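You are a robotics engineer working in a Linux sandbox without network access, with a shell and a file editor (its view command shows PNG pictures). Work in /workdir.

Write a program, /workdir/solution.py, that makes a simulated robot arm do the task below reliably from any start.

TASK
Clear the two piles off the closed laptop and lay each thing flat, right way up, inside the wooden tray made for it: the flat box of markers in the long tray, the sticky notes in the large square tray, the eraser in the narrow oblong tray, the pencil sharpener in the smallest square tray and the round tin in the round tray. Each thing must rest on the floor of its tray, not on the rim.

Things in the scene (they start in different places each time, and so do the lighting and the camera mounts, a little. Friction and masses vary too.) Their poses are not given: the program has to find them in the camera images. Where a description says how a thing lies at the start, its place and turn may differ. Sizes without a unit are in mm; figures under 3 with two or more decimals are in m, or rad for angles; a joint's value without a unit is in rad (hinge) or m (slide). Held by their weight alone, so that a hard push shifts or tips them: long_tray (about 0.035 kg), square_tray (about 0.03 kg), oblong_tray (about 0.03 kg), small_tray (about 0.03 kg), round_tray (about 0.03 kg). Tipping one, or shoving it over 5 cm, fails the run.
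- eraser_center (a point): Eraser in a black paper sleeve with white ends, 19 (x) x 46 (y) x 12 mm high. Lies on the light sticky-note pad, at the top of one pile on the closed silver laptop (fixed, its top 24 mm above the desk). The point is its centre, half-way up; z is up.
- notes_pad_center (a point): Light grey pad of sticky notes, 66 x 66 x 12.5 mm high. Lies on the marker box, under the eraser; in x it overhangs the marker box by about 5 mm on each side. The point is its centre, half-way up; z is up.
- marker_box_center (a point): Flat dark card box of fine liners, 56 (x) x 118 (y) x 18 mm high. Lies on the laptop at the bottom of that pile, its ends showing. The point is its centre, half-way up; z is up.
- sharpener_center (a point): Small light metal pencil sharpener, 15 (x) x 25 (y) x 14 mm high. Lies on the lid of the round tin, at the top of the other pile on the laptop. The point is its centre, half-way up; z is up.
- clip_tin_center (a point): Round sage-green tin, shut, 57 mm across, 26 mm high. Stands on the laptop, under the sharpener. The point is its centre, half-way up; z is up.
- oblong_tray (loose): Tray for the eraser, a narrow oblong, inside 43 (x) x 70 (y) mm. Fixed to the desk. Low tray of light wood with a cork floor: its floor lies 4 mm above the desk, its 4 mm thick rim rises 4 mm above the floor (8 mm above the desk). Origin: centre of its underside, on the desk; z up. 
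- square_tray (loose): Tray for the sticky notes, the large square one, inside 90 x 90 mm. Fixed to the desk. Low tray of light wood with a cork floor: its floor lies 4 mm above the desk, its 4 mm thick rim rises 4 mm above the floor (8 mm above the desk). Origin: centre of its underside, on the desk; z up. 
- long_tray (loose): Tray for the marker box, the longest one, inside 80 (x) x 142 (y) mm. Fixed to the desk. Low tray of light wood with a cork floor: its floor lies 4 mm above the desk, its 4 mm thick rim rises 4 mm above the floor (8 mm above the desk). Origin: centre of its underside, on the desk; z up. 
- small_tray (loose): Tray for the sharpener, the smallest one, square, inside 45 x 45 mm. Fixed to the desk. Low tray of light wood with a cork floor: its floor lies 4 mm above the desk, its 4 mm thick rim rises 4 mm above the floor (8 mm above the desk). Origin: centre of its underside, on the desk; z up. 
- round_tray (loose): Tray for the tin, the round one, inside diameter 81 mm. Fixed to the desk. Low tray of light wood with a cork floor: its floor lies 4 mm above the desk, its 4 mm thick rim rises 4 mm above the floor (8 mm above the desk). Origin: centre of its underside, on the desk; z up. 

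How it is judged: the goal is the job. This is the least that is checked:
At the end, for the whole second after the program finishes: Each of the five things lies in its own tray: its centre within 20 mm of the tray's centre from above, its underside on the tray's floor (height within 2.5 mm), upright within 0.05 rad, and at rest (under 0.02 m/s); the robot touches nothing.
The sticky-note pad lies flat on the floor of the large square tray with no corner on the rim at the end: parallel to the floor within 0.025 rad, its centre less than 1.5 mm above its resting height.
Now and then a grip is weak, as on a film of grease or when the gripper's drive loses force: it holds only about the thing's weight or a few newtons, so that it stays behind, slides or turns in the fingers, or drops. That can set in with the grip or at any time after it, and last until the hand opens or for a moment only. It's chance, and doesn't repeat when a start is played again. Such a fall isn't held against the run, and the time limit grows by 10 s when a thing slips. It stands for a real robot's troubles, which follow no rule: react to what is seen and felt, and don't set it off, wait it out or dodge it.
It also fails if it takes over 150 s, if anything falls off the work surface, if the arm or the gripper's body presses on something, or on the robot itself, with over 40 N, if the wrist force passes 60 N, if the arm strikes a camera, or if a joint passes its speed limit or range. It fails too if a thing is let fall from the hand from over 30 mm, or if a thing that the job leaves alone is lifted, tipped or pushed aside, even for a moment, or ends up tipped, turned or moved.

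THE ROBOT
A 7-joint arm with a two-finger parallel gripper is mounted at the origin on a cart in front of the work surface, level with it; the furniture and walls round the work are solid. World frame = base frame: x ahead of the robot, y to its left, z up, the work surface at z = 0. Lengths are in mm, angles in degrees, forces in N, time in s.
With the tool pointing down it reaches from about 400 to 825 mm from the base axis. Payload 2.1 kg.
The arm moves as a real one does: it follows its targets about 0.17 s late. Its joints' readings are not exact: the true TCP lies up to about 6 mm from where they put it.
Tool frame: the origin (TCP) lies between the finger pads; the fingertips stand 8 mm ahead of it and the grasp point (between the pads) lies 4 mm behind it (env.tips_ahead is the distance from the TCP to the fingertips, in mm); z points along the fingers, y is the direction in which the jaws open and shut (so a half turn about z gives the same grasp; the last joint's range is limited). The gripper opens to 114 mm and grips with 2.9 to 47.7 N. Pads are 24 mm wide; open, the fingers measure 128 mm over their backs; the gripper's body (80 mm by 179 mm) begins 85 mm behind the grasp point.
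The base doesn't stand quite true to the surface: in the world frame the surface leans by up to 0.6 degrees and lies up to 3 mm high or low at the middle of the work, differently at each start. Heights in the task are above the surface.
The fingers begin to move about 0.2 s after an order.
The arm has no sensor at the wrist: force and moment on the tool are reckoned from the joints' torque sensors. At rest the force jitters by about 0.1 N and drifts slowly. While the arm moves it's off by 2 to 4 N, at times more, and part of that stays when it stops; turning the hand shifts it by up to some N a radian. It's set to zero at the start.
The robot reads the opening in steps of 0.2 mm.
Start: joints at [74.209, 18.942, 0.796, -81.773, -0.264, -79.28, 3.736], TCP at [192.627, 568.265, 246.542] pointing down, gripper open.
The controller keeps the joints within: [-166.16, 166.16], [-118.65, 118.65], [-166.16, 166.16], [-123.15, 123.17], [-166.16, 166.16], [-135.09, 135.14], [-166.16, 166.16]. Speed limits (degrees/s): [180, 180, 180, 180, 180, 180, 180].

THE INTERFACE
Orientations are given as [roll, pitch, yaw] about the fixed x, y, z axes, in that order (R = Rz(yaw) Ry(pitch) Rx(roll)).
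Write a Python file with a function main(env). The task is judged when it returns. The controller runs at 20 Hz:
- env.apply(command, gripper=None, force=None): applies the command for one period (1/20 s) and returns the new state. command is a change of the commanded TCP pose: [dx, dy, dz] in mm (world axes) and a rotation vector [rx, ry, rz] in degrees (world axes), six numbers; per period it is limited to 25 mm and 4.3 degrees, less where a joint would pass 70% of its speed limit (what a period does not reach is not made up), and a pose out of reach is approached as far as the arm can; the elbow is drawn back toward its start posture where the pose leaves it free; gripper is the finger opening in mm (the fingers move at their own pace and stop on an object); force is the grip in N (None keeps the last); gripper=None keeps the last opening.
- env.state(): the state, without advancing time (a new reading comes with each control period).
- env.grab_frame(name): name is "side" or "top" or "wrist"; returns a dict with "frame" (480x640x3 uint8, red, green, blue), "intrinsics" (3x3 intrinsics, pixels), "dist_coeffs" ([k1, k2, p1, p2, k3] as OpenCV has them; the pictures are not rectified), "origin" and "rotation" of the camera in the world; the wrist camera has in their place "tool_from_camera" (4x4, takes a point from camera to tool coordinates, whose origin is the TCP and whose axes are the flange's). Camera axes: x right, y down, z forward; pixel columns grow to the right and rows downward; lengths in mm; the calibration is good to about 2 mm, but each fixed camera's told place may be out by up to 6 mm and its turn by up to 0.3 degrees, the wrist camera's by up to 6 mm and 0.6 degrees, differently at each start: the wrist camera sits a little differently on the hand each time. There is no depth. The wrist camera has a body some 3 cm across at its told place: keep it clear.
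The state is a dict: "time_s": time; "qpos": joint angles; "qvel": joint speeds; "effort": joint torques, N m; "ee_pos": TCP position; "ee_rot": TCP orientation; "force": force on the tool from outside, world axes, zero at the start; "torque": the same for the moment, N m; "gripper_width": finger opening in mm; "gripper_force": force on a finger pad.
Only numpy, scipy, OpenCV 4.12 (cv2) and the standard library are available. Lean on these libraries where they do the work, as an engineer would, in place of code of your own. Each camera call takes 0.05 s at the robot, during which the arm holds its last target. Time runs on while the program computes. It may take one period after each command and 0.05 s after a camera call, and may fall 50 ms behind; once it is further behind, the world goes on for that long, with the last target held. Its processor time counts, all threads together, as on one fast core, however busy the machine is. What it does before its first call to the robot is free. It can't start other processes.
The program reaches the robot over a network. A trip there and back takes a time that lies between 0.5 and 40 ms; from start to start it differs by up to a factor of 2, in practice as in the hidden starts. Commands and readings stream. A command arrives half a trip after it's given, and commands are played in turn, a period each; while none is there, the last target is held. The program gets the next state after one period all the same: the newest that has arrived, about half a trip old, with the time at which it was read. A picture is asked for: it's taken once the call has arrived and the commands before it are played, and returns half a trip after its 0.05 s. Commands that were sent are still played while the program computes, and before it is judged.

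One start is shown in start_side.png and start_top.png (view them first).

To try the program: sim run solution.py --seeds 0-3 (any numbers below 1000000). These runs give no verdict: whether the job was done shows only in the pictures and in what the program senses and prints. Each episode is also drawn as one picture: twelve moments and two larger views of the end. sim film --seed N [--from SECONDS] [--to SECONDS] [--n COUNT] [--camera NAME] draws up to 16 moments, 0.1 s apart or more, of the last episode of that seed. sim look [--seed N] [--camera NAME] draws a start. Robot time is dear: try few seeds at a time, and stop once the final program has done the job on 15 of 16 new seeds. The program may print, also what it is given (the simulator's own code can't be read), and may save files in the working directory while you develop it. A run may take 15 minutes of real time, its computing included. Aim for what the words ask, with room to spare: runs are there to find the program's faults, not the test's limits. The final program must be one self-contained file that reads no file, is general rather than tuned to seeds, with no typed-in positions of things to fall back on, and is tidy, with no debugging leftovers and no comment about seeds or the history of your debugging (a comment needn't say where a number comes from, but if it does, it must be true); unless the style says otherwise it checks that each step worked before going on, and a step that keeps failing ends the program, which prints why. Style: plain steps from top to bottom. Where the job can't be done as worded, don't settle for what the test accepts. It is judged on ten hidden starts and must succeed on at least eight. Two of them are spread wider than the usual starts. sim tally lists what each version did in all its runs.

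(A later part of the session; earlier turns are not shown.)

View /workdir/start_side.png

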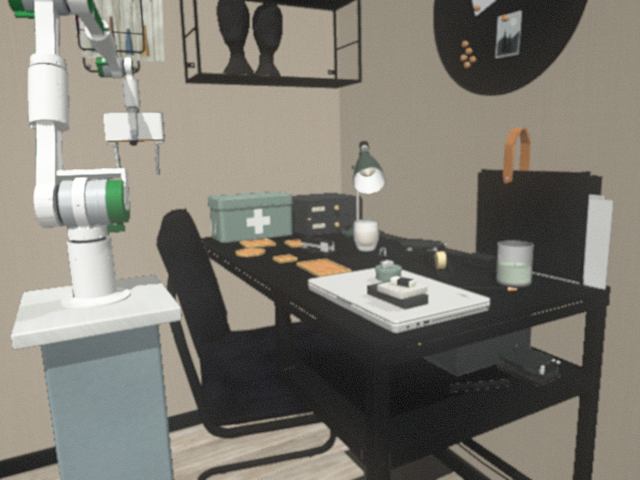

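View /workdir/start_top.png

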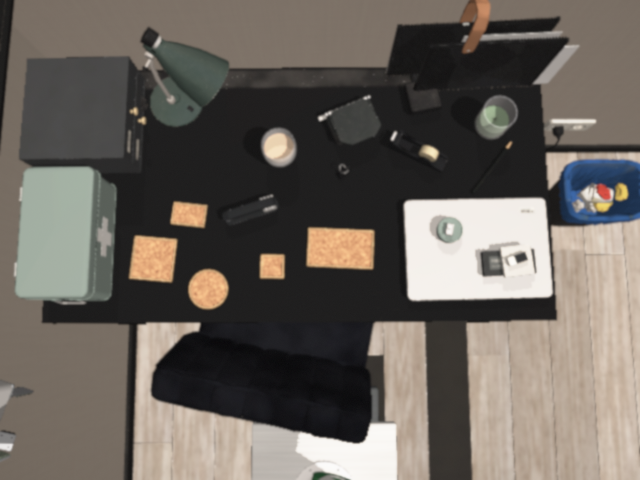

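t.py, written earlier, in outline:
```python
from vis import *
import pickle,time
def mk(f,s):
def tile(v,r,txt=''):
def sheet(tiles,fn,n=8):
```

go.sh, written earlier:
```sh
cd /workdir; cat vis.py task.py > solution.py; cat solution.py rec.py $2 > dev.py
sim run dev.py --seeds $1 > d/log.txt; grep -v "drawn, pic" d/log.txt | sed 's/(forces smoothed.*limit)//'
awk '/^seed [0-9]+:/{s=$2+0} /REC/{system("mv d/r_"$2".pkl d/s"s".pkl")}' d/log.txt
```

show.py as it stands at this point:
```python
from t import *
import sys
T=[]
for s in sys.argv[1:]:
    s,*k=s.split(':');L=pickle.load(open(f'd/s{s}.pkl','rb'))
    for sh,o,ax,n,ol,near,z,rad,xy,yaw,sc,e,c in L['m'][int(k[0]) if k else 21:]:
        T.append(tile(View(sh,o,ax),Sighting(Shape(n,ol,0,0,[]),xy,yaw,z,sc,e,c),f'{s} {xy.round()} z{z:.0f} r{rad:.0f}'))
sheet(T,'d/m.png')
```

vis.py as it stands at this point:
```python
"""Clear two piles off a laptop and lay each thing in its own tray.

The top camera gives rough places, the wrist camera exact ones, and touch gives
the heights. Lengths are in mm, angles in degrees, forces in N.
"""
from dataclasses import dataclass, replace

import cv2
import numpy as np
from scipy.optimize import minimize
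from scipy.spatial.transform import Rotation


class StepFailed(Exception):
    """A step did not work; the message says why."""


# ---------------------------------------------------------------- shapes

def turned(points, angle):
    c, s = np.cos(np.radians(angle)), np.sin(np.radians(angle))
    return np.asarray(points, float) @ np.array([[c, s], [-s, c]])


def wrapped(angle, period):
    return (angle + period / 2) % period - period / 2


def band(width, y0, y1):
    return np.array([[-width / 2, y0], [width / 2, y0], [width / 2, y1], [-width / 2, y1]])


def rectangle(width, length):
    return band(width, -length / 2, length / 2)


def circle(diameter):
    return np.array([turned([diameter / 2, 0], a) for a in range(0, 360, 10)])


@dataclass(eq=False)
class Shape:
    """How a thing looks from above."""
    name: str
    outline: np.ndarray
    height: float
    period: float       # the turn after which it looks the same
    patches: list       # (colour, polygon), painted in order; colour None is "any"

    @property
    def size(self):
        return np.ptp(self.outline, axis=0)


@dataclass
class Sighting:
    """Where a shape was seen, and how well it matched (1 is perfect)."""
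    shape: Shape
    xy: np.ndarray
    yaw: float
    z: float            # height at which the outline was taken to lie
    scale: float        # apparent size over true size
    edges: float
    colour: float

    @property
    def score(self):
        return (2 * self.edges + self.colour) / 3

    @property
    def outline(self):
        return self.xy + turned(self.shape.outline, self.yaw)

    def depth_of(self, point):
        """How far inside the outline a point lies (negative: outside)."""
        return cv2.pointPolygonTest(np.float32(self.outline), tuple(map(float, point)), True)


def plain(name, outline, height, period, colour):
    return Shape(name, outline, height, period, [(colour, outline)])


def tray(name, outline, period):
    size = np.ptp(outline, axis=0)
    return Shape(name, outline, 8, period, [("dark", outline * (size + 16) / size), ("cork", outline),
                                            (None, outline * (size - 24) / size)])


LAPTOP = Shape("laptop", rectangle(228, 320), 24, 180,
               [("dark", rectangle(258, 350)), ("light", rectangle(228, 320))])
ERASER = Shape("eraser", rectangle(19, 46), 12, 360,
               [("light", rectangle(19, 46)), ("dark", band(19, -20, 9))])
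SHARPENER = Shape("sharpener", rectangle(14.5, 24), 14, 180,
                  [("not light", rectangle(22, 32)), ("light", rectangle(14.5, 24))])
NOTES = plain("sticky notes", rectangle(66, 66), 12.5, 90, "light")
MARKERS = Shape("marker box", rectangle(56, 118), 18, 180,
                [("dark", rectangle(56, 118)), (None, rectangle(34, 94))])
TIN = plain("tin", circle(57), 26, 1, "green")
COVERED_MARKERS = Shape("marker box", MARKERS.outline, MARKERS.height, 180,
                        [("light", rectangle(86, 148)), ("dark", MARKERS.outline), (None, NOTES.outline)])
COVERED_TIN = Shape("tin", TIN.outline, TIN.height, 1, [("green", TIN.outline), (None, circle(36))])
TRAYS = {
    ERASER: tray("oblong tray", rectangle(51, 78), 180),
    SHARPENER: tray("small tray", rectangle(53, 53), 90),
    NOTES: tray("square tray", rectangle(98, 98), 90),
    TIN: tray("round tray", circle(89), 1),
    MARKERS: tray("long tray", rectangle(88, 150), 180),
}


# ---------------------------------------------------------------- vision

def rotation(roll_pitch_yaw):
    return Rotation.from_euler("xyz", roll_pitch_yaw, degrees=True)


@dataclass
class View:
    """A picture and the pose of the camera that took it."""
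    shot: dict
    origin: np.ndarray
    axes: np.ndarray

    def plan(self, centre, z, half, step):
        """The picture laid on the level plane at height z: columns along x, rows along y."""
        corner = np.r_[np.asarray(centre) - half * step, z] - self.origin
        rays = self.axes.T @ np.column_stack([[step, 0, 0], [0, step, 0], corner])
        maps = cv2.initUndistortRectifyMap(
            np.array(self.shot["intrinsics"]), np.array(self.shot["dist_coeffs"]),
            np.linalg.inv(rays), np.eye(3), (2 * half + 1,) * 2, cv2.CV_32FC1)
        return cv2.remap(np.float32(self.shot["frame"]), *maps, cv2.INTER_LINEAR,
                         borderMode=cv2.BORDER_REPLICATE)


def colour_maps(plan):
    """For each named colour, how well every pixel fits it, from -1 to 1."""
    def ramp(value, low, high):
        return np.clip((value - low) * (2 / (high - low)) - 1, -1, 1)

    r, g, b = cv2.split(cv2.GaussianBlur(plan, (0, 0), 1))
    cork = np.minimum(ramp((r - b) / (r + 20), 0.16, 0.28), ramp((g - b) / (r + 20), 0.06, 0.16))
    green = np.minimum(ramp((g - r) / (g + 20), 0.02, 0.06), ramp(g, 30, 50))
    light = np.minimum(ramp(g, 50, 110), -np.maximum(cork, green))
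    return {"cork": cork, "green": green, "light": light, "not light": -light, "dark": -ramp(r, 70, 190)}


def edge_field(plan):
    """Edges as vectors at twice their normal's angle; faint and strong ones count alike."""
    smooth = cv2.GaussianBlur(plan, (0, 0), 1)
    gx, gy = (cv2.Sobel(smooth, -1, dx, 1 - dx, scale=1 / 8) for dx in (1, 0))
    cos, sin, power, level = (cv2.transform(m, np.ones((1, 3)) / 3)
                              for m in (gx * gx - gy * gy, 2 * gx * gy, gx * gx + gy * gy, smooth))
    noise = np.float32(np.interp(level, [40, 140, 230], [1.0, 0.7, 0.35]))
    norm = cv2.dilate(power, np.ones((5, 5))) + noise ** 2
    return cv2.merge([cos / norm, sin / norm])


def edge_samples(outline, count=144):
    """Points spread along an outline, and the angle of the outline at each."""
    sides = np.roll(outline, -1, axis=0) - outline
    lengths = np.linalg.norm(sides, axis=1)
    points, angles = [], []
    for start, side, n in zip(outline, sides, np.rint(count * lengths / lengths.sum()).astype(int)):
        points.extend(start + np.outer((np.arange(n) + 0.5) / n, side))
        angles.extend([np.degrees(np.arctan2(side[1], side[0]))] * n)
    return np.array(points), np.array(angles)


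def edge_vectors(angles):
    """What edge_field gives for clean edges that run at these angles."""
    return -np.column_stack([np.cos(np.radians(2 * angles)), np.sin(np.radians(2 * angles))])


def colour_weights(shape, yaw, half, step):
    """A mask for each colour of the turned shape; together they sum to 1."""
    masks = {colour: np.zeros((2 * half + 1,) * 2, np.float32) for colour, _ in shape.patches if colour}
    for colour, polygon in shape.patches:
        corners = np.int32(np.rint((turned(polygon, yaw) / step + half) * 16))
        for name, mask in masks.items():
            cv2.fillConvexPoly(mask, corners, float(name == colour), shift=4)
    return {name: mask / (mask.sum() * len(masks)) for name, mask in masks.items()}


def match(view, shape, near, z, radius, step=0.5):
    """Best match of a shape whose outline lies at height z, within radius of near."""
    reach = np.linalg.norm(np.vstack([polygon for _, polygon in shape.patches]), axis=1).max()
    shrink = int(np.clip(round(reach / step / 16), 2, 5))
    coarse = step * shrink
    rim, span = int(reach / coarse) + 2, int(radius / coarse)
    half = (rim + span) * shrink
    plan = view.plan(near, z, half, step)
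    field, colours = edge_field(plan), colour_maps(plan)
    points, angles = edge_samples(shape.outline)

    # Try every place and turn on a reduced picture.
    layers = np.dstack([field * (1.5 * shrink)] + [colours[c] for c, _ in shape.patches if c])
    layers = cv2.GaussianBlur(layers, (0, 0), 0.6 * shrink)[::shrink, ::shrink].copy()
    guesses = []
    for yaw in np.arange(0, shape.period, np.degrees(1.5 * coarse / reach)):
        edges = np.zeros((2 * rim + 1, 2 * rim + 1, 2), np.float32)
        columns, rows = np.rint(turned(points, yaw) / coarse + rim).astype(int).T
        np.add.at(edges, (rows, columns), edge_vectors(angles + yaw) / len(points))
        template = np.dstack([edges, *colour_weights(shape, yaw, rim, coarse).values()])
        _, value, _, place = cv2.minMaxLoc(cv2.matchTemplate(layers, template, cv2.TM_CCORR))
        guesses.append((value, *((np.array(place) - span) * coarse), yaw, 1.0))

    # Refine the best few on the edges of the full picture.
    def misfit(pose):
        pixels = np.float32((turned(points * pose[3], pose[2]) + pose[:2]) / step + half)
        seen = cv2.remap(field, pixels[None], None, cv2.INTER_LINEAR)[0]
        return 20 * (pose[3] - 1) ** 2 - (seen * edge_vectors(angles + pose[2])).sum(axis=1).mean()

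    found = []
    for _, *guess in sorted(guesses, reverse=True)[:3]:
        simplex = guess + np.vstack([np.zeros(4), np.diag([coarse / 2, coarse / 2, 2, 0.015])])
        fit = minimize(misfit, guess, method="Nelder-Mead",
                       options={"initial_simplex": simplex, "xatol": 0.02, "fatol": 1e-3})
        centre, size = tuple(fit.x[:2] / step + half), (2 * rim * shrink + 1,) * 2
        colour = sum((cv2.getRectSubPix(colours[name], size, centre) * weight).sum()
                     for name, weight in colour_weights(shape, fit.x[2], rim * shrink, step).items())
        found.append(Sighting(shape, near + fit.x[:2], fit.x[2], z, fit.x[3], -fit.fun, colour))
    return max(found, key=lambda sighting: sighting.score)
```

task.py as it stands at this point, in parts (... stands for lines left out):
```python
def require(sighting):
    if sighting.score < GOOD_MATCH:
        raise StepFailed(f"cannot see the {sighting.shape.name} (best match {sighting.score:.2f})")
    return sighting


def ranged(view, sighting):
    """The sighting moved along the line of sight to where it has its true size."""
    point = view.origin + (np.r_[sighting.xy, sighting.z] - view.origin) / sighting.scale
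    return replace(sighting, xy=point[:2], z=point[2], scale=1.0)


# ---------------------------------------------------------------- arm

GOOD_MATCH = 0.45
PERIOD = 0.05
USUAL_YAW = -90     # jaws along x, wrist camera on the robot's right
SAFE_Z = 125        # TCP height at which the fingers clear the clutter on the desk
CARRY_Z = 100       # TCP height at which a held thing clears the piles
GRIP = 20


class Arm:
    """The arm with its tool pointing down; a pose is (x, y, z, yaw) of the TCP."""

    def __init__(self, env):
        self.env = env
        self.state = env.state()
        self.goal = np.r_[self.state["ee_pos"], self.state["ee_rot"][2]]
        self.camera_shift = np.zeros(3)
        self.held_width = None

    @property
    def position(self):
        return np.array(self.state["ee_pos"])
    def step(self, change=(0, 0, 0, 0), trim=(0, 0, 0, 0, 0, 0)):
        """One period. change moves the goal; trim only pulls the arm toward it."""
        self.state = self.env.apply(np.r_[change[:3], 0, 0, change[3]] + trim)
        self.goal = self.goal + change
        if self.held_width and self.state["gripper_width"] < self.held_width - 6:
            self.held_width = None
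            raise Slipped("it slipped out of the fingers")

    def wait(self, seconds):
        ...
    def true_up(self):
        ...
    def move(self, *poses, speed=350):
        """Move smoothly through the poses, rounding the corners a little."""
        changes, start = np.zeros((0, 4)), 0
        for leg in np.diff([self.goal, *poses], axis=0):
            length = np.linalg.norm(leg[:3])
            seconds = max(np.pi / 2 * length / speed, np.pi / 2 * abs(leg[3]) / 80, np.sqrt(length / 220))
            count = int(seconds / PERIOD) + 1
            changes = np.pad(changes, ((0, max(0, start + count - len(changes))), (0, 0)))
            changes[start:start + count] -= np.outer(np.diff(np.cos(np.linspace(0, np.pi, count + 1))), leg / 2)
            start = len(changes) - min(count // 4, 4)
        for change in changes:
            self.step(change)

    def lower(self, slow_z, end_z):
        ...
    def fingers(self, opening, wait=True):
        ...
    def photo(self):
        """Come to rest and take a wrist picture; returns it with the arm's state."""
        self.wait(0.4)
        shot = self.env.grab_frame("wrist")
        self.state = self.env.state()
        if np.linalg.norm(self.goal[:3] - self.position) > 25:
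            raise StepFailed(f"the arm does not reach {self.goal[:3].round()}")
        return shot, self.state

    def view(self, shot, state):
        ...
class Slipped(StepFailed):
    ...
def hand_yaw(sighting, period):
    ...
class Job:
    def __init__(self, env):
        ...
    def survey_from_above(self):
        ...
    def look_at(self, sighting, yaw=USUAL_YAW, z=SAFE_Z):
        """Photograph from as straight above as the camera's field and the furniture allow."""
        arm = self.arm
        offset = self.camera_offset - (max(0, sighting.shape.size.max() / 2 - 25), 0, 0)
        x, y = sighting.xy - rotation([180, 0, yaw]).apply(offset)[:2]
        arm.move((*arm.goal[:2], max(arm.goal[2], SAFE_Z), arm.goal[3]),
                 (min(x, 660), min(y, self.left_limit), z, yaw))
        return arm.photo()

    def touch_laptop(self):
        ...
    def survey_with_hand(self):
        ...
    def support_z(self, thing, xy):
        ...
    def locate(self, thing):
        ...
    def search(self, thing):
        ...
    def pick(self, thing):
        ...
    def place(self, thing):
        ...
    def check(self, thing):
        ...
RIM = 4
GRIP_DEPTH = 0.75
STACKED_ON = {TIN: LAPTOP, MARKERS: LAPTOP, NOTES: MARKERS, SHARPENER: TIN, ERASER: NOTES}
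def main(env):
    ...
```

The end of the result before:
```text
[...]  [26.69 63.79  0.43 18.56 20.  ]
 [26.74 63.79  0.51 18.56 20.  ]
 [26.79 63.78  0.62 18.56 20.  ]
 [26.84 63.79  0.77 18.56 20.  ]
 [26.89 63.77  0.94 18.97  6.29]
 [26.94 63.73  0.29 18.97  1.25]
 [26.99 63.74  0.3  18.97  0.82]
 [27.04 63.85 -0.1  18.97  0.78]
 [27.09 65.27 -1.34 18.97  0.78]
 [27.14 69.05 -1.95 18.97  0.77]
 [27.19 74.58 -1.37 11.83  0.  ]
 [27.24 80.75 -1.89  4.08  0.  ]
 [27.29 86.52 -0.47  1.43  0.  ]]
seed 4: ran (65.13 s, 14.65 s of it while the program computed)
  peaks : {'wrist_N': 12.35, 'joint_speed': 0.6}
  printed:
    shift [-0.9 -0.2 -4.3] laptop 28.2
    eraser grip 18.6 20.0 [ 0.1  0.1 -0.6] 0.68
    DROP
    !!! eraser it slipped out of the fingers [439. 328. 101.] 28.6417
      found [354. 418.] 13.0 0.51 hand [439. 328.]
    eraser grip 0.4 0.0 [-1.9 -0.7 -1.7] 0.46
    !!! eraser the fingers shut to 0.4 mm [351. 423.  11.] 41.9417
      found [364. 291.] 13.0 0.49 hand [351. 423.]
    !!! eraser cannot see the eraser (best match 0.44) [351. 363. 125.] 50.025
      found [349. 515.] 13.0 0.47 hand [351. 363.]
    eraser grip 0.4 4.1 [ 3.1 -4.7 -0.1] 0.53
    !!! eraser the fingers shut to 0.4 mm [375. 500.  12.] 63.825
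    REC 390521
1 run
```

```bash
cd /workdir; cat > fr.py <<'E'
from t import *
import sys
T=[]
for a in sys.argv[1:]:
    s,t0,t1=a.split(':')
    for n,f,st in pickle.load(open(f'd/s{s}.pkl','rb'))['shots']:
        if float(t0)<st['time_s']<float(t1):
            im=f['frame'][...,::-1].copy();cv2.putText(im,f"{s} t{st['time_s']:.1f} {st['ee_pos'].round()}",(4,474),0,.6,(0,0,255),2);T.append(im)
sheet(T,'d/m.png',3)
E
python3 fr.py 4:28:48
```

View /workdir/d/m.png

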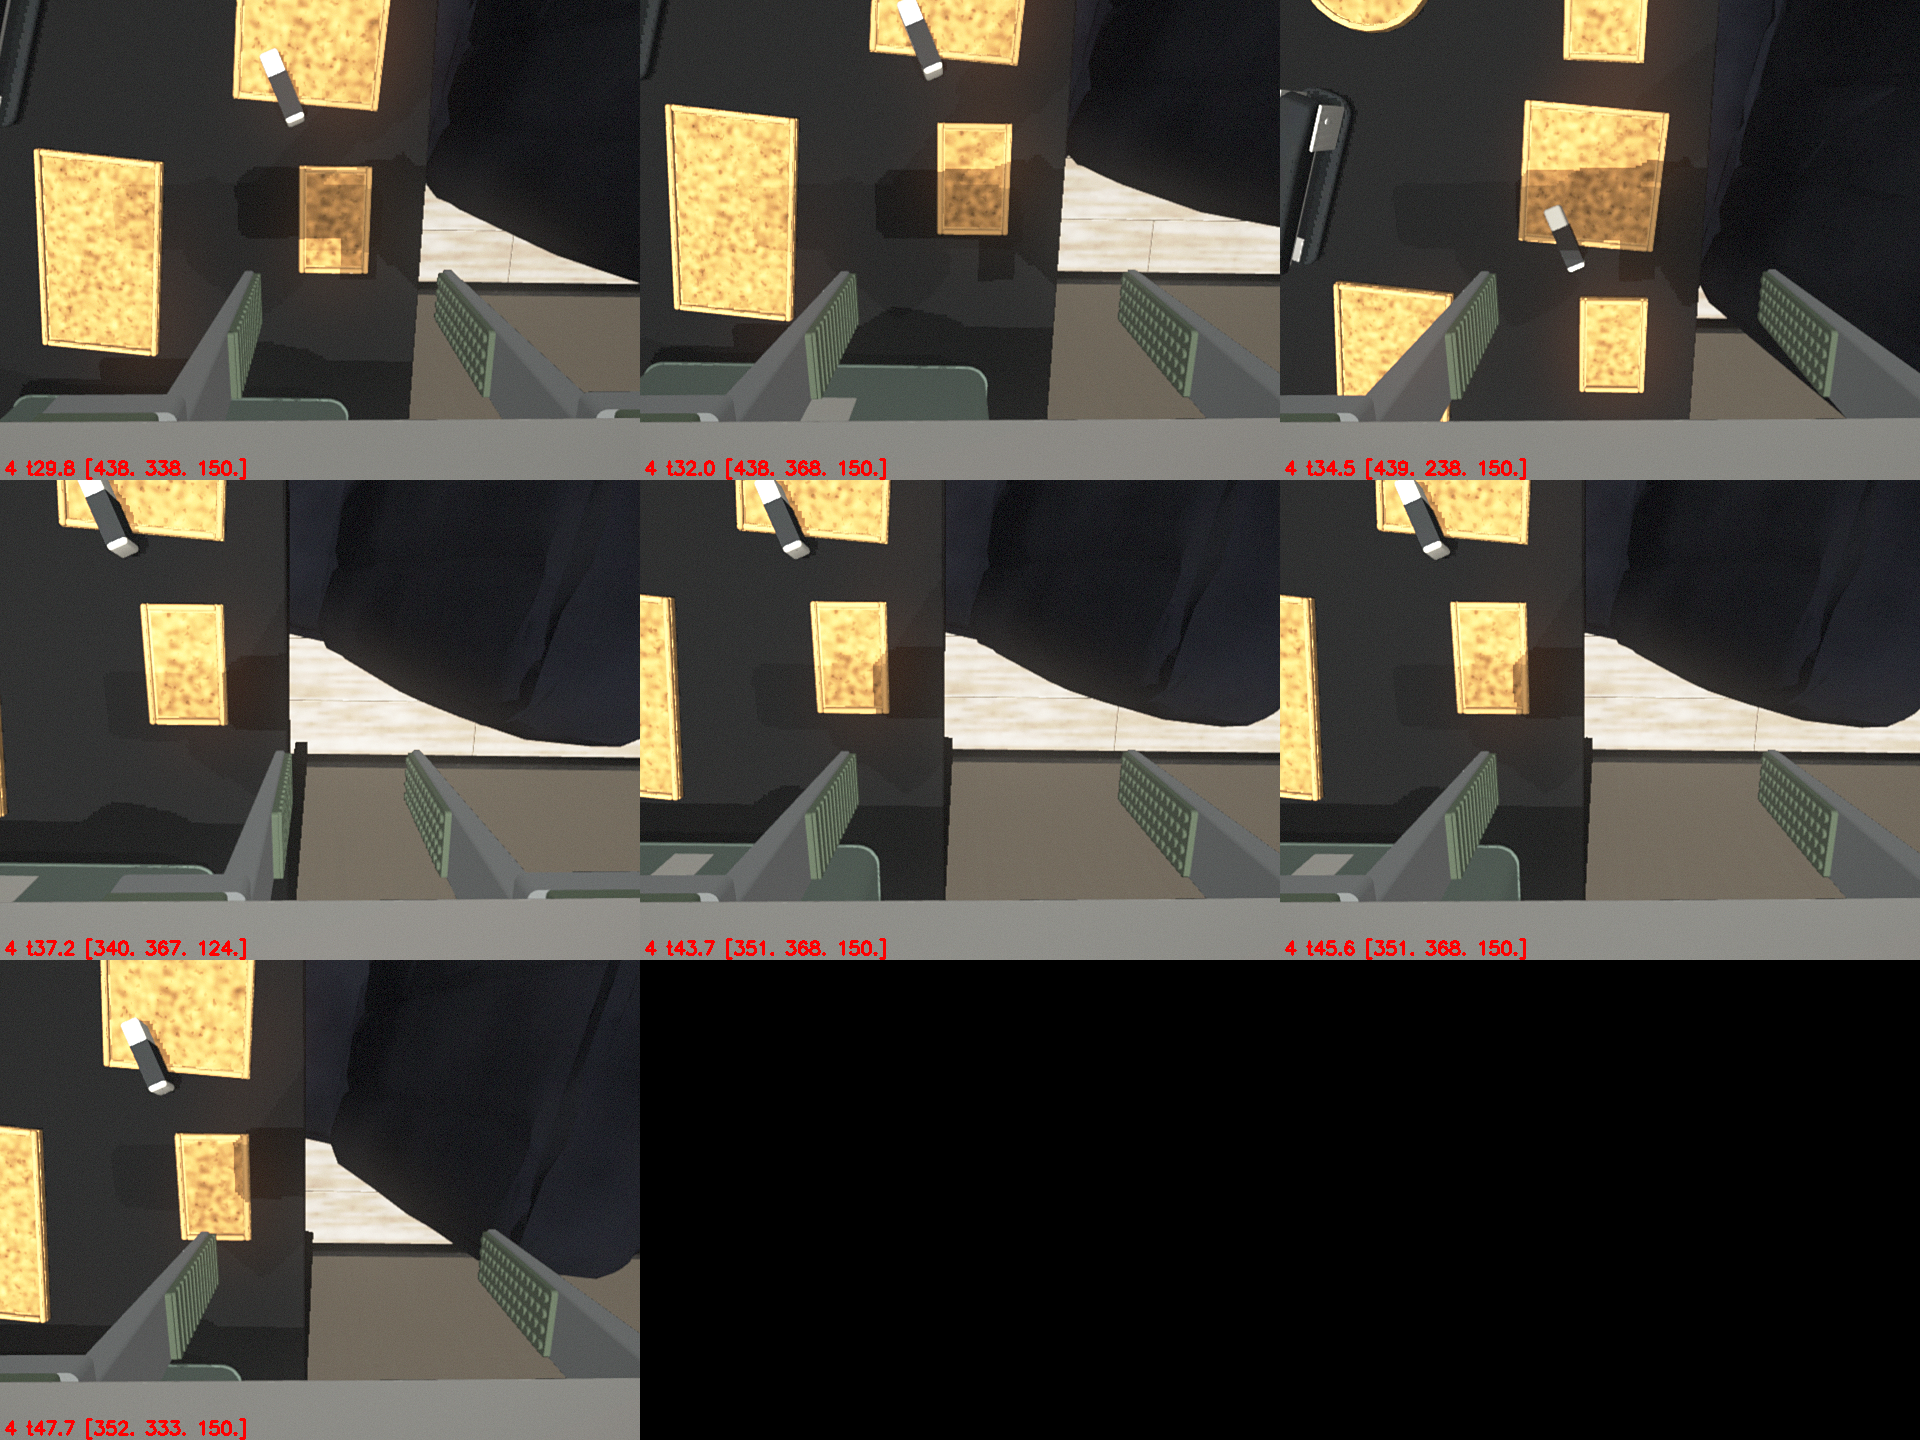

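```bash
cd /workdir; python3 - <<'E'
s=open('vis.py').read()
s=s.replace('''

class StepFailed''','''
PERIOD = 0.05
USUAL_YAW = -90     # jaws along x, wrist camera to the right, away from the tall boxes
SAFE_Z = 125        # TCP height with the fingers above the clutter and the wrist below the shelf
CARRY_HEIGHT = 66   # TCP over the laptop's lid; a held thing then clears the piles
WORK_X = (380, 760)  # the strip of desk in which the hand may go down
RIM = 4             # thickness of a tray's rim, and its height over the tray's floor
GRIP = 20
GRIP_DEPTH = 0.72   # share of a thing's height that the fingers cover
GOOD_MATCH = 0.5
ATTEMPTS = 5


class StepFailed''',1)
s=s.replace('''colour None is "any"
''','''colour None is "any"
    marks: tuple = ()   # further outlines on its top
''')
a=s.index('    def depth_of');b=s.index('def plain')
s=s[:a]+'''    def depth_of(self, points):
        """How far inside the outline points lie (negative: outside)."""
        corners = self.outline
        inward = turned(np.roll(corners, -1, axis=0) - corners, 90)
        inward /= np.linalg.norm(inward, axis=1, keepdims=True)
        return (points @ inward.T - (corners * inward).sum(axis=1)).min(axis=-1)


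def eraser(name, width, height):
    outline, sleeve = rectangle(width, 46), band(width, -19.5, 9)
    return Shape(name, outline, height, 360, [("light", outline), ("dark", sleeve)], (sleeve,))


'''+s[b:]
a=s.index('ERASER = ');b=s.index('SHARPENER = ')
s=s[:a]+'''ERASER = eraser("eraser", 18.6, 12)
TIPPED_ERASER = eraser("eraser on its side", 12, 19)
'''+s[b:]
s=s.replace('(None, circle(36))','(None, circle(32))')
s=s.replace('''    green = np.minimum(ramp((g - r) / (g + 20), 0.02, 0.06), ramp(g, 30, 50))
    light = np.minimum(ramp(g, 50, 110), -np.maximum(cork, green))
''','''    green = np.min([ramp((g - 0.65 * r - 0.35 * b) / (g + 20), 0.025, 0.055), ramp(g, 30, 50), -cork], axis=0)
    light = np.min([ramp(g, 50, 110), -cork, -green], axis=0)
    dark = np.minimum(-ramp(g, 80, 200), np.maximum(-cork, -ramp(g, 50, 110)))
''').replace('"dark": -ramp(r, 70, 190)}','"dark": dark}')
s=s.replace('''def match(view, shape, near, z, radius, step=0.5):
    """Best match of a shape whose outline lies at height z, within radius of near."""''','''def match(view, shape, near, z, radius, step=0.5, allowed=None):
    """Best match of a shape whose outline lies at height z, within radius of near.

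    step is the resolution in mm; allowed, if given, tells for an array of places
    which of them the shape's centre may take.
    """''')
s=s.replace('''    points, angles = edge_samples(shape.outline)
''','''    points, angles = map(np.concatenate, zip(edge_samples(shape.outline, 144),
                                             *(edge_samples(mark, 108) for mark in shape.marks)))
    places = near + np.mgrid[-span:span + 1, -span:span + 1].T * coarse
    barred = 10.0 * ~allowed(places) if allowed else 0
''').replace('def edge_samples(outline, count=144)','def edge_samples(outline, count)').replace('cv2.TM_CCORR))','cv2.TM_CCORR) - barred)')
open('vis.py','w').write(s)
E
cat > task.py <<'E'


def require(sighting, score=GOOD_MATCH):
    if sighting.score < score:
        raise StepFailed(f"cannot see the {sighting.shape.name} (best match {sighting.score:.2f})")
    return sighting


def ranged(view, sighting):
    """The sighting moved along the line of sight to where it has its true size."""
    point = view.origin + (np.r_[sighting.xy, sighting.z] - view.origin) / sighting.scale
    return replace(sighting, xy=point[:2], z=point[2], scale=1.0)


# ---------------------------------------------------------------- arm

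class Arm:
    """The arm with its tool pointing down; a pose is (x, y, z, yaw) of the TCP."""

    def __init__(self, env):
        self.env = env
        self.mount = np.array(env.grab_frame("wrist")["tool_from_camera"])
        self.state = env.state()
        self.goal = np.r_[self.state["ee_pos"], self.state["ee_rot"][2]]
        self.held_width = None

    @property
    def position(self):
        return np.array(self.state["ee_pos"])

    @property
    def opening(self):
        return self.state["gripper_width"]

    def step(self, change=(0, 0, 0, 0), trim=0):
        """One period. change moves the goal; trim only pulls the arm toward it."""
        self.state = self.env.apply(np.r_[change[:3], 0, 0, change[3]] + trim)
        self.goal = self.goal + change
        if self.held_width and self.opening < self.held_width - 5:
            if self.state["gripper_force"] < 0.1 or self.opening < 3:
                self.held_width = None
                raise StepFailed("it slipped out of the fingers")

    def wait(self, seconds):
        for _ in range(round(seconds / PERIOD)):
            self.step()

    def true_up(self):
        """Come to rest and take out the offset between the goal and where the arm stands."""
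        self.wait(0.3)
        tilt = rotation([180, 0, self.goal[3]]) * rotation(self.state["ee_rot"]).inv()
        error = np.r_[self.goal[:3] - self.position, tilt.as_rotvec(degrees=True)]
        for _ in range(4):
            self.step(trim=error / 4)

    def move(self, *poses, speed=350):
        """Move smoothly through the poses, rounding the corners a little."""
        changes, start = np.zeros((0, 4)), 0
        for leg in np.diff([self.goal, *poses], axis=0):
            length = np.linalg.norm(leg[:3])
            seconds = max(np.pi / 2 * max(length / speed, abs(leg[3]) / 80), np.sqrt(length / 220))
            count = int(seconds / PERIOD) + 1
            shares = -np.diff(np.cos(np.linspace(0, np.pi, count + 1))) / 2
            changes = np.pad(changes, ((0, max(0, start + count - len(changes))), (0, 0)))
            changes[start:start + count] += np.outer(shares, leg)
            start = len(changes) - min(count // 4, 4)
        for change in changes:
            self.step(change)

    def at_height(self, z):
        return (*self.goal[:2], z, self.goal[3])

    def lower(self, slow_z, end_z, speed=70):
        """Go straight down to end_z, creeping from slow_z on. Stops at a touch and then returns True."""
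        forces, pace = [self.state["force"][2]] * 8, 0
        while self.position[2] > end_z + 0.5:
            pace = min(pace + 0.5, np.clip((self.goal[2] - slow_z) / 6, 0.6, speed * PERIOD))
            if self.goal[2] <= end_z:
                pace = 0.1
            sideways = 0.06 * (self.goal[:2] - self.position[:2])
            self.step((0, 0, -pace, 0), np.r_[sideways, 0, 0, 0, 0])
            forces.append(self.state["force"][2])
            rise = np.array(forces[-2:]) - np.median(forces[-12:-4])
            if rise.min() > 2.5 + pace or rise.max() > 9 or self.goal[2] < end_z - 5:
                self.step((0, 0, self.position[2] - self.goal[2], 0))
                self.wait(0.15)
                return True
        return False

    def fingers(self, opening, wait=True):
        self.state = self.env.apply(np.zeros(6), gripper=opening, force=GRIP)
        openings = []
        while wait and len(openings) < 40 and (len(openings) < 9 or np.ptp(openings[-4:]) > 0.5):
            self.step()
            openings.append(self.opening)

    def release(self):
        self.held_width = None
        self.fingers(self.opening + 5)

    def photo(self):
        """Come to rest and take a wrist picture; returns it with the arm's state."""
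        self.wait(0.4)
        shot = self.env.grab_frame("wrist")
        self.state = self.env.state()
        if np.linalg.norm(self.goal[:3] - self.position) > 25:
            raise StepFailed(f"the arm does not reach {self.goal[:3].round()}")
        return shot, self.state

    def view(self, shot, state):
        tool = rotation(state["ee_rot"]).as_matrix()
        return View(shot, state["ee_pos"] + tool @ self.mount[:3, 3], tool @ self.mount[:3, :3])


def hand_yaw(sighting, turn=0):
    """Yaw that has the jaws shut along a shape's x axis, turned by turn, within the last joint's range."""
    period = min(sighting.shape.period, 180)
    bearing = np.degrees(np.arctan2(sighting.xy[1], sighting.xy[0]))
    yaw = USUAL_YAW + wrapped(wrapped(sighting.yaw, period) + turn, 180)
    if bearing - yaw > 164:
        yaw += 180
    return max(yaw, bearing - 158)


# ---------------------------------------------------------------- surveying

@dataclass
class Desk:
    """What is known of the scene; trays and things are keyed by the thing's shape."""
    laptop: Sighting
    trays: dict
    things: dict

    def contains(self, places):
        """Which places lie in the part of the desk that the work takes up."""
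        y = np.vstack([s.outline for s in (self.laptop, *self.trays.values())])[:, 1]
        return ((places > (WORK_X[0], y.min() - 20)) & (places < (WORK_X[1], y.max() + 25))).all(axis=-1)

    def level_at(self, xy, without):
        """Height of what lies at xy, leaving one thing out."""
        nearest = max([self.laptop, *self.trays.values()], key=lambda s: s.depth_of(xy))
        others = [s for thing, s in self.things.items() if thing is not without]
        return max([nearest.z - nearest.shape.height]
                   + [s.z - RIM for s in self.trays.values() if s.depth_of(xy) > 0]
                   + [s.z for s in (self.laptop, *others) if s.depth_of(xy) > 0])


def survey_from_above(env):
    """Rough places of the trays, the laptop and the two piles."""
    shot = env.grab_frame("top")
    view = View(shot, np.array(shot["origin"]), rotation(shot["rotation"]).as_matrix())
    middle = (view.origin - view.axes[:, 2] * view.origin[2] / view.axes[2, 2])[:2]
    trays = {thing: require(match(view, shape, middle, shape.height, 540, 2)) for thing, shape in TRAYS.items()}
    laptop = require(match(view, LAPTOP, middle, LAPTOP.height, 540, 2))
    things = {}
    for thing, shape in ((MARKERS, COVERED_MARKERS), (TIN, COVERED_TIN)):
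        things[thing] = require(match(view, shape, laptop.xy, laptop.z + thing.height, 170, 2,
                                      lambda places: laptop.depth_of(places) > 20), 0.3)
    return Desk(laptop, trays, things)


def look_at(arm, desk, sighting, yaw=USUAL_YAW):
    """Photograph from as straight above as the camera's field and the furniture allow."""
    offset = arm.mount[:3, 3] - (max(0, sighting.shape.size.max() / 2 - 25), 0, 0)
    place = sighting.xy - rotation([180, 0, yaw]).apply(offset)[:2]
    leftmost = max(s.xy[1] for s in desk.trays.values())
    arm.move(arm.at_height(max(arm.goal[2], SAFE_Z)),
             (np.clip(place[0], 405, 660), min(place[1], leftmost), SAFE_Z, yaw))
    return arm.photo()


def photograph_trays(arm, desk):
    """Swing in to the front, well clear of the wall shelf, and pass over the trays."""
    arm.true_up()
    arm.move((*turned([530, 0], 25), arm.goal[2], USUAL_YAW))
    left_to_right = sorted(desk.trays, key=lambda thing: -desk.trays[thing].xy[1])
    return {thing: look_at(arm, desk, desk.trays[thing]) for thing in left_to_right}


def photograph_tin(arm, desk):
    """Two pictures a quarter turn apart; also brings the rough places in line with the hand's view."""
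    tin = desk.things[TIN]
    photos = [look_at(arm, desk, tin, yaw) for yaw in (USUAL_YAW + 90, USUAL_YAW)]
    shift = require(match(arm.view(*photos[1]), COVERED_TIN, tin.xy, tin.z, 35)).xy - tin.xy
    for sighting in (desk.laptop, *desk.things.values()):
        sighting.xy = sighting.xy + shift
    arm.true_up()
    return photos


def touch_laptop(arm, desk):
    """Feel the height of the lid near the piles; the heights of the things follow from it."""
    middle = np.mean([pile.xy for pile in desk.things.values()], axis=0)
    spots = middle + np.mgrid[-150:151:10, -150:151:10].reshape(2, -1).T
    room = np.min([desk.laptop.depth_of(spots)] + [-s.depth_of(spots) for s in desk.things.values()], axis=0)
    spot = min(spots[room >= min(40, room.max())], key=lambda spot: np.linalg.norm(spot - middle))
    z = LAPTOP.height + arm.env.tips_ahead
    arm.fingers(0, wait=False)
    arm.move((*spot, SAFE_Z, USUAL_YAW), (*spot, z + 50, USUAL_YAW))
    if not arm.lower(z + 10, z - 16) or arm.position[2] > z + 16:
        raise StepFailed("did not feel the laptop's lid where it should be")
    desk.laptop.z = arm.position[2] - arm.env.tips_ahead
    arm.move(arm.at_height(SAFE_Z))
    for pile in PILES:
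        bottom, z = desk.things[pile[0]], desk.laptop.z
        for thing in pile:
            z += thing.height
            desk.things[thing] = replace(bottom, shape=thing, z=z)


def calibrate_wrist_camera(arm, desk, photos):
    """Shift the camera's mount until both pictures put the tin in one place, at its felt height."""
    tin = desk.things[TIN]
    views = [arm.view(*photo) for photo in photos]
    first, second = (ranged(view, require(match(view, COVERED_TIN, tin.xy, tin.z, 30))) for view in views)
    tools = [rotation(state["ee_rot"]).as_matrix()[:2, :2] for _, state in photos]
    shift = np.r_[np.linalg.solve(tools[0] - tools[1], second.xy - first.xy), (first.z + second.z) / 2 - tin.z]
    if np.linalg.norm(shift) > 16:
        raise StepFailed(f"the wrist camera seems to be out by {shift.round(1)} mm")
    arm.mount[:3, 3] += shift


def measure_trays(arm, desk, photos):
    for thing, photo in photos.items():
        view, seen = arm.view(*photo), desk.trays[thing]
        for radius in (35, 6):
            seen = ranged(view, require(match(view, seen.shape, seen.xy, seen.z, radius)))
        desk.trays[thing] = seen


# ---------------------------------------------------------------- moving one thing

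def best_match(view, thing, near, level, *options):
    """Best match of a thing lying on a level, in any of the ways it is known to lie."""
    shapes = (ERASER, TIPPED_ERASER) if thing is ERASER else (thing,)
    return max((match(view, shape, near, level + shape.height, *options) for shape in shapes),
               key=lambda sighting: sighting.score)


def locate(arm, desk, thing):
    """Take a close look at a thing whose place is roughly known."""
    last = desk.things[thing]
    arm.fingers(thing.size[0] + 40, wait=False)
    view = arm.view(*look_at(arm, desk, last))
    desk.things[thing] = require(best_match(view, thing, last.xy, last.z - last.shape.height, 35))


def search(arm, desk, thing, lost_at):
    """Find a thing that got away: look where it was lost, then farther to both sides."""
    arm.move(arm.at_height(SAFE_Z))
    arm.fingers(114)
    found = []
    for sideways in (0, 110, -110):
        centre = lost_at + (0, sideways)
        view = arm.view(*look_at(arm, desk, replace(desk.things[thing], xy=centre)))
        levels = [desk.level_at(centre + (0, y), thing) for y in (-90, 0, 90)]
        for level in np.linspace(min(levels), max(levels), 1 + int(np.ptp(levels) // 16)):
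            rough = best_match(view, thing, centre, level, 100, 0.75, desk.contains)
            found.append(best_match(view, thing, rough.xy, desk.level_at(rough.xy, thing), 20))
        best = max(found, key=lambda sighting: sighting.score * desk.contains(sighting.xy))
        if best.score > GOOD_MATCH + 0.12:
            break
    desk.things[thing] = require(best)


def choose_grip(desk, thing, skip):
    """Turn of the hand and width to grip: grips with room for the fingers first, skipping some."""
    seen = desk.things[thing]
    width, length = seen.shape.size
    grips = [(0, width)] if thing in (MARKERS, ERASER) else [(0, width), (90, length)]

    def obstructed(grip):
        tips = turned(rectangle(26, grip[1] + 26), hand_yaw(seen, grip[0]))
        return any(desk.level_at(seen.xy + tip, thing) > seen.z - 5 for tip in tips)

    return sorted(grips, key=obstructed)[skip % len(grips)]


def grip_z(arm, seen, level):
    """Height of the TCP when it holds a thing that rests on a level."""
    return level + seen.shape.height * (1 - GRIP_DEPTH) + arm.env.tips_ahead


def pick(arm, desk, thing, attempt):
    seen = desk.things[thing]
    turn, width = choose_grip(desk, thing, attempt // 2)
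    z = grip_z(arm, seen, seen.z - seen.shape.height)
    arm.fingers(width + 12, wait=False)
    arm.move((*seen.xy, SAFE_Z - 20, hand_yaw(seen, turn)))
    arm.wait(0.2)
    if arm.lower(z + 4, z, speed=25 if attempt else 70):
        arm.move(arm.at_height(arm.goal[2] + 1.5))
    z = arm.goal[2]
    if z - arm.env.tips_ahead > seen.z + 3:
        raise StepFailed("something is in the way of the fingers")
    arm.fingers(0)
    gripped = arm.opening
    if abs(gripped - width) > 3:
        arm.release()
        raise StepFailed(f"the fingers shut to {gripped:.0f} mm, not {width:.0f}")
    arm.held_width = gripped
    arm.move(arm.at_height(desk.laptop.z + CARRY_HEIGHT))
    if arm.state["gripper_force"] < GRIP / 3:
        arm.lower(z + 12, z - 5)
        arm.release()
        raise StepFailed("the grip was weak, so it was set down again")


def place(arm, desk, thing):
    """Carry the held thing along the front of the desk and lower it until it meets its tray's floor."""
    target = desk.trays[thing]
    (x, y), yaw, carry_z = target.xy, hand_yaw(target), arm.goal[2]
    z = grip_z(arm, desk.things[thing], target.z - RIM)
    arm.move((min(x, 620), y, carry_z, yaw), (x, y, carry_z, yaw), (x, y, z + 35, yaw))
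    touched = arm.lower(z + 7, z - 10)
    arm.release()
    if not touched:
        raise StepFailed("did not feel the tray's floor")


def check_in_tray(arm, desk, thing):
    """Look whether a thing lies inside its tray, clear of the rim all round."""
    target = desk.trays[thing]
    arm.move(arm.at_height(SAFE_Z))
    arm.fingers(100, wait=False)
    view = arm.view(*look_at(arm, desk, target))
    target = desk.trays[thing] = require(match(view, target.shape, target.xy, target.z, 30))
    seen = desk.things[thing] = require(best_match(view, thing, target.xy, target.z - RIM, 25))
    if target.depth_of(seen.outline).min() < RIM + 2 or np.linalg.norm(seen.xy - target.xy) > 12:
        raise StepFailed("it is not clear of its tray's rim")
    if seen.shape is not thing:
        raise StepFailed("it lies on its side")


def deliver(arm, desk, thing):
    """Bring one thing to its tray. Returns how many attempts failed."""
    for attempt in range(ATTEMPTS):
        try:
            if attempt:
                search(arm, desk, thing, desk.things[thing].xy)
            locate(arm, desk, thing)
            try:
                pick(arm, desk, thing, attempt)
                place(arm, desk, thing)
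            finally:
                desk.things[thing].xy = arm.position[:2]
            check_in_tray(arm, desk, thing)
            return attempt
        except StepFailed as failure:
            print(f"{thing.name}: {failure}")
    raise StepFailed(f"the {thing.name} is not in its tray after {ATTEMPTS} attempts")


def main(env):
    cv2.setNumThreads(1)
    arm = Arm(env)
    try:
        desk = survey_from_above(env)
        tray_photos = photograph_trays(arm, desk)
        tin_photos = photograph_tin(arm, desk)
        touch_laptop(arm, desk)
        calibrate_wrist_camera(arm, desk, tin_photos)
        measure_trays(arm, desk, tray_photos)
        for thing in TOP_TO_BOTTOM:
            deliver(arm, desk, thing)
        print("All five things were seen in their trays.")
    except StepFailed as failure:
        print(f"Stopped: {failure}")
        arm.move(arm.at_height(max(arm.goal[2], SAFE_Z)))
E
sed -i 's/^TRAYS = {/PILES = ((MARKERS, NOTES, ERASER), (TIN, SHARPENER))\nTOP_TO_BOTTOM = (ERASER, SHARPENER, NOTES, MARKERS, TIN)\nTRAYS = {/' vis.py
cat >> rec.py <<'E'
_chk,_pick,_search,_cal=check_in_tray,pick,search,calibrate_wrist_camera
def check_in_tray(arm,desk,thing):
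    t0=desk.trays[thing].xy
    try: return _chk(arm,desk,thing)
    finally:
        t,s=desk.trays[thing],desk.things[thing]
        print('  check',s.shape.name,'t%.0f'%arm.state['time_s'],'tray moved',(t.xy-t0).round(1),'off',(s.xy-t.xy).round(1),'yaw %.1f e%.2f c%.2f'%(wrapped(s.yaw-t.yaw,t.shape.period),s.edges,s.colour),_L.pop('p',''))
def pick(arm,desk,thing,*a):
    s=desk.things[thing];r=_pick(arm,desk,thing,*a);_L['p']='| pick e%.2f c%.2f w%.1f'%(s.edges,s.colour,arm.opening);return r
def search(arm,desk,thing,*a):
    p=desk.things[thing].xy;t=arm.state['time_s'];r=_search(arm,desk,thing,*a);s=desk.things[thing]
    print('  found',s.shape.name,'t%.0f-%.0f'%(t,arm.state['time_s']),p.round(),s.xy.round(),'z%.0f e%.2f c%.2f'%(s.z,s.edges,s.colour));return r
E
cat > hook.py <<'E'

_H={'n':0,'t':0,'at':0};ATTEMPTS=3
_del=deliver
def deliver(arm,desk,thing,*a,**k):
    _H['at']=np.random.default_rng(int(desk.trays[thing].xy[0])).integers(18,48) if thing.name in _WHICH and thing.name not in _H else 0
    _H[thing.name]=1
    try: return _del(arm,desk,thing,*a,**k)
    except StepFailed as e: print('GAVE UP',e);arm.move(arm.at_height(SAFE_Z));return 0
def _hook(s,g):
    st=s.e.state()
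    if _H['t']:
        _H['t']+=1
        if _H['t']==5: _H['t']=0; return 0
        return g
    if st['gripper_force']>10 and st['gripper_width']>5:
        _H['n']+=1
        if _H['n']==_H['at']: _H['at']=0;_H['t']=1;print('DROP');return st['gripper_width']+2
    else: _H['n']=0
    return g
E
echo "_WHICH=('eraser','sharpener')" > small.py; echo "_WHICH=('sticky notes','marker box','tin')" > big.py
bash go.sh 8-11 "hook.py small.py";bash go.sh 5-7 "hook.py big.py"
```

```text
seed 8: ran (120.67 s, 10.68 s of it while the program computed)
  peaks : {'wrist_N': 11.45, 'joint_speed': 0.6}
  printed:
    DROP
    eraser: it slipped out of the fingers
      found eraser t28-31 [ 533. -124.] [ 520. -126.] z10 e0.56 c0.84
    eraser: it slipped out of the fingers
      found eraser t40-43 [ 516. -125.] [ 515. -127.] z10 e0.58 c0.87
      check eraser t59 tray moved [-2.9 -1.2] off [-0.6  0.3] yaw -0.1 e0.59 c0.81 | pick e0.59 c0.89 w18.8
    DROP
    sharpener: it slipped out of the fingers
    sharpener: cannot see the sharpener (best match 0.49)
    sharpener: cannot see the sharpener (best match 0.48)
    GAVE UP the sharpener is not in its tray after 3 attempts
      check sticky notes t92 tray moved [-0.2 -1. ] off [-0.1  0.7] yaw 0.3 e0.79 c0.94 | pick e0.48 c0.96 w65.9
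      check marker box t105 tray moved [-0.5  0.7] off [ 0.7 -0.8] yaw 0.1 e0.82 c0.62 | pick e0.86 c0.90 w55.9
      check tin t119 tray moved [ 0.1 -0.1] off [ 0.5 -0.5] yaw -0.0 e0.74 c0.94 | pick e0.77 c0.94 w55.7
    All five things were seen in their trays.
    REC 360620
seed 9: ran (116.8 s, 10.31 s of it while the program computed)
  peaks : {'wrist_N': 14.64, 'joint_speed': 0.64}
  printed:
    eraser: it slipped out of the fingers
      found eraser on its side t27-30 [ 495. -155.] [ 496. -113.] z62 e0.53 c0.82
    eraser: the fingers shut to 0 mm, not 12
      found eraser t40-44 [ 503. -110.] [ 496. -144.] z67 e0.56 c0.87
    DROP
    eraser: it slipped out of the fingers
    GAVE UP the eraser is not in its tray after 3 attempts
    DROP
    sharpener: it slipped out of the fingers
      found sharpener t62-65 [463. 113.] [462.  74.] z14 e0.74 c0.83
      check sharpener t78 tray moved [ 0.3 -0.4] off [-1.   1.3] yaw -0.7 e0.79 c0.95 | pick e0.75 c0.87 w15.5
      check sticky notes t89 tray moved [ 0.3 -1.9] off [-2.5  2.1] yaw 1.4 e0.81 c0.97 | pick e0.68 c1.00 w65.9
      check marker box t101 tray moved [ 0.7 -0.4] off [-1.1  0.4] yaw -0.0 e0.78 c0.50 | pick e0.86 c0.63 w55.9
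      check tin t116 tray moved [ 0.2 -0.4] off [-0.7  0.1] yaw -0.4 e0.80 c0.93 | pick e0.76 c0.93 w55.5
    All five things were seen in their trays.
    REC 363873
seed 10: ran (150.37 s, 17.81 s of it while the program computed)
  peaks : {'wrist_N': 12.01, 'joint_speed': 0.59}
  printed:
    DROP
    eraser: it slipped out of the fingers
      found eraser on its side t28-37 [ 503. -300.] [ 524. -416.] z62 e0.44 c0.96
    eraser: the fingers shut to 0 mm, not 12
      found eraser on its side t45-55 [ 525. -428.] [ 490. -335.] z62 e0.50 c0.79
    eraser: the fingers shut to 0 mm, not 12
    GAVE UP the eraser is not in its tray after 3 attempts
    DROP
    sharpener: it slipped out of the fingers
      found sharpener t73-79 [465.  40.] [491.   2.] z15 e0.58 c0.85
    sharpener: the fingers shut to 11 mm, not 14
      found sharpener t87-93 [491.   5.] [490.   5.] z15 e0.57 c0.76
      check sharpener t108 tray moved [-0.3 -0.2] off [-0.4  0.1] yaw -0.2 e0.44 c0.74 | pick e0.45 c0.74 w24.7
      check sticky notes t122 tray moved [ 0.8 -1. ] off [-0.8  0.5] yaw 0.1 e0.82 c0.96 | pick e0.56 c1.00 w65.9
      check marker box t137 tray moved [ 0.1 -0.7] off [-0.3  0.4] yaw 0.2 e0.84 c0.43 | pick e0.88 c0.90 w55.9
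      check tin t149 tray moved [-0.4 -1. ] off [-0.6 -0.3] yaw 0.3 e0.83 c0.94 | pick e0.61 c0.97 w55.9
    All five things were seen in their trays.
    REC 379040
seed 11: ran (140.02 s, 9.6 s of it while the program computed)
  peaks : {'wrist_N': 12.45, 'joint_speed': 0.62}
  printed:
    DROP
    eraser: it slipped out of the fingers
      found eraser t30-37 [554. 167.] [527. 120.] z11 e0.62 c0.77
      check eraser t52 tray moved [-2.  -0.8] off [-0.8 -0.3] yaw -0.0 e0.63 c0.53 | pick e0.60 c0.78 w18.8
    DROP
    sharpener: it slipped out of the fingers
      found sharpener t62-68 [480. -19.] [460. -32.] z9 e0.55 c0.81
    sharpener: the fingers shut to 11 mm, not 14
      found sharpener t77-84 [460. -32.] [459. -35.] z9 e0.64 c0.83
      check sharpener t100 tray moved [-1.3 -1.2] off [0.  0.5] yaw -0.9 e0.64 c0.90 | pick e0.45 c0.75 w24.7
      check sticky notes t112 tray moved [-0.3 -0.6] off [-1.8  0.4] yaw 0.1 e0.83 c0.97 | pick e0.61 c0.99 w65.9
      check marker box t124 tray moved [0.8 0.9] off [-1.2 -1.3] yaw -0.4 e0.82 c0.31 | pick e0.89 c0.85 w55.9
      check tin t139 tray moved [ 0.  -0.8] off [-0.8 -0.7] yaw -0.2 e0.80 c0.52 | pick e0.69 c0.90 w55.5
    All five things were seen in their trays.
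    REC 352555
4 run
seed 5: ran (137.92 s, 4.51 s of it while the program computed)
  peaks : {'wrist_N': 11.76, 'joint_speed': 0.56}
  printed:
      check eraser t35 tray moved [-0.1 -0.2] off [0.5 0.7] yaw -0.3 e0.57 c0.79 | pick e0.54 c0.91 w18.6
      check sharpener t50 tray moved [ 0.5 -1.4] off [-0.6  0.9] yaw 0.1 e0.77 c0.94 | pick e0.71 c0.95 w14.9
    DROP
    sticky notes: it slipped out of the fingers
      found sticky notes t59-62 [601.  90.] [611.  58.] z11 e0.78 c1.00
      check sticky notes t74 tray moved [ 0.2 -1.2] off [-0.5  1.6] yaw -0.2 e0.83 c0.96 | pick e0.82 c1.00 w65.9
    DROP
    marker box: it slipped out of the fingers
      found marker box t82-85 [503. -29.] [483. -15.] z16 e0.56 c1.00
      check marker box t99 tray moved [ 0.4 -0.5] off [-0.3 -0.8] yaw -1.5 e0.83 c0.86 | pick e0.52 c1.00 w56.9
    DROP
    tin: it slipped out of the fingers
      found tin t106-109 [544.  18.] [551. -18.] z28 e0.91 c1.00
      check tin t121 tray moved [0. 0.] off [-0.7 -0.9] yaw -0.5 e0.85 c0.99 | pick e0.85 c0.99 w55.5
    tin: cannot see the round tray (best match 0.35)
      found tin t121-122 [544.  21.] [544.  22.] z28 e0.81 c1.00
      check tin t137 tray moved [0. 0.] off [ 0.2 -0. ] yaw -0.0 e0.82 c1.00 | pick e0.82 c1.00 w55.5
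    tin: cannot see the round tray (best match 0.28)
    GAVE UP the tin is not in its tray after 3 attempts
    All five things were seen in their trays.
    REC 357193
seed 6: ran (118.11 s, 4.28 s of it while the program computed)
  peaks : {'wrist_N': 11.38, 'joint_speed': 0.62}
  printed:
      check eraser t33 tray moved [ 0.3 -0.5] off [-1.2  0.5] yaw 0.1 e0.59 c0.83 | pick e0.61 c0.92 w18.6
      check sharpener t48 tray moved [ 0.4 -0.6] off [-0.6 -0.7] yaw 0.3 e0.76 c0.95 | pick e0.73 c0.90 w14.9
    DROP
    sticky notes: it slipped out of the fingers
      found sticky notes t56-59 [596. 178.] [596. 178.] z17 e0.85 c0.97
      check sticky notes t70 tray moved [ 5.1 -1.5] off [-8.4  0.7] yaw -1.1 e0.84 c0.97 | pick e0.85 c0.97 w65.7
    DROP
    marker box: it slipped out of the fingers
      found marker box t78-81 [454.  46.] [454.  67.] z23 e0.77 c0.74
      check marker box t94 tray moved [ 1.1 -1.3] off [-4.9  2.2] yaw 0.4 e0.81 c0.66 | pick e0.78 c0.80 w55.9
    DROP
    tin: it slipped out of the fingers
      found tin t101-104 [ 527. -213.] [ 515. -240.] z53 e0.80 c0.94
      check tin t117 tray moved [0.4 0. ] off [-0.5  0.5] yaw 0.4 e0.80 c0.96 | pick e0.76 c0.95 w55.7
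    All five things were seen in their trays.
    REC 374652
seed 7: ran (136.3 s, 4.42 s of it while the program computed)
  peaks : {'wrist_N': 11.43, 'joint_speed': 0.58}
  printed:
      check eraser t35 tray moved [-0.1 -0.5] off [-0.9  2.2] yaw 0.4 e0.58 c0.82 | pick e0.59 c0.91 w18.6
      check sharpener t49 tray moved [-0. -0.] off [-1.8 -1. ] yaw -0.0 e0.75 c0.88 | pick e0.84 c0.95 w14.9
    DROP
    sticky notes: it slipped out of the fingers
      found sticky notes t59-61 [495. -57.] [489. -71.] z16 e0.81 c0.99
      check sticky notes t74 tray moved [-1.2 -0.3] off [-3.  -0.4] yaw -0.4 e0.84 c0.96 | pick e0.83 c0.99 w65.9
    DROP
    marker box: it slipped out of the fingers
      found marker box t81-83 [ 482. -335.] [ 477. -370.] z42 e0.86 c0.82
      check marker box t96 tray moved [ 0.3 -0.9] off [-1.1  0.5] yaw 0.4 e0.82 c0.61 | pick e0.85 c0.88 w55.9
    DROP
    tin: it slipped out of the fingers
      found tin t104-107 [585. -14.] [593.  32.] z26 e0.54 c0.95
      check tin t119 tray moved [ 9.  17.8] off [-11.4 -15.7] yaw -0.1 e0.64 c0.89 | pick e0.88 c0.90 w54.9
    tin: it is not clear of its tray's rim
      found tin t119-121 [618.  90.] [618.  91.] z30 e0.70 c0.88
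      check tin t135 tray moved [-1.1  0.1] off [ 0.1 -0.4] yaw 0.2 e0.76 c0.79 | pick e0.70 c0.88 w55.7
    All five things were seen in their trays.
    REC 375261
3 run
```

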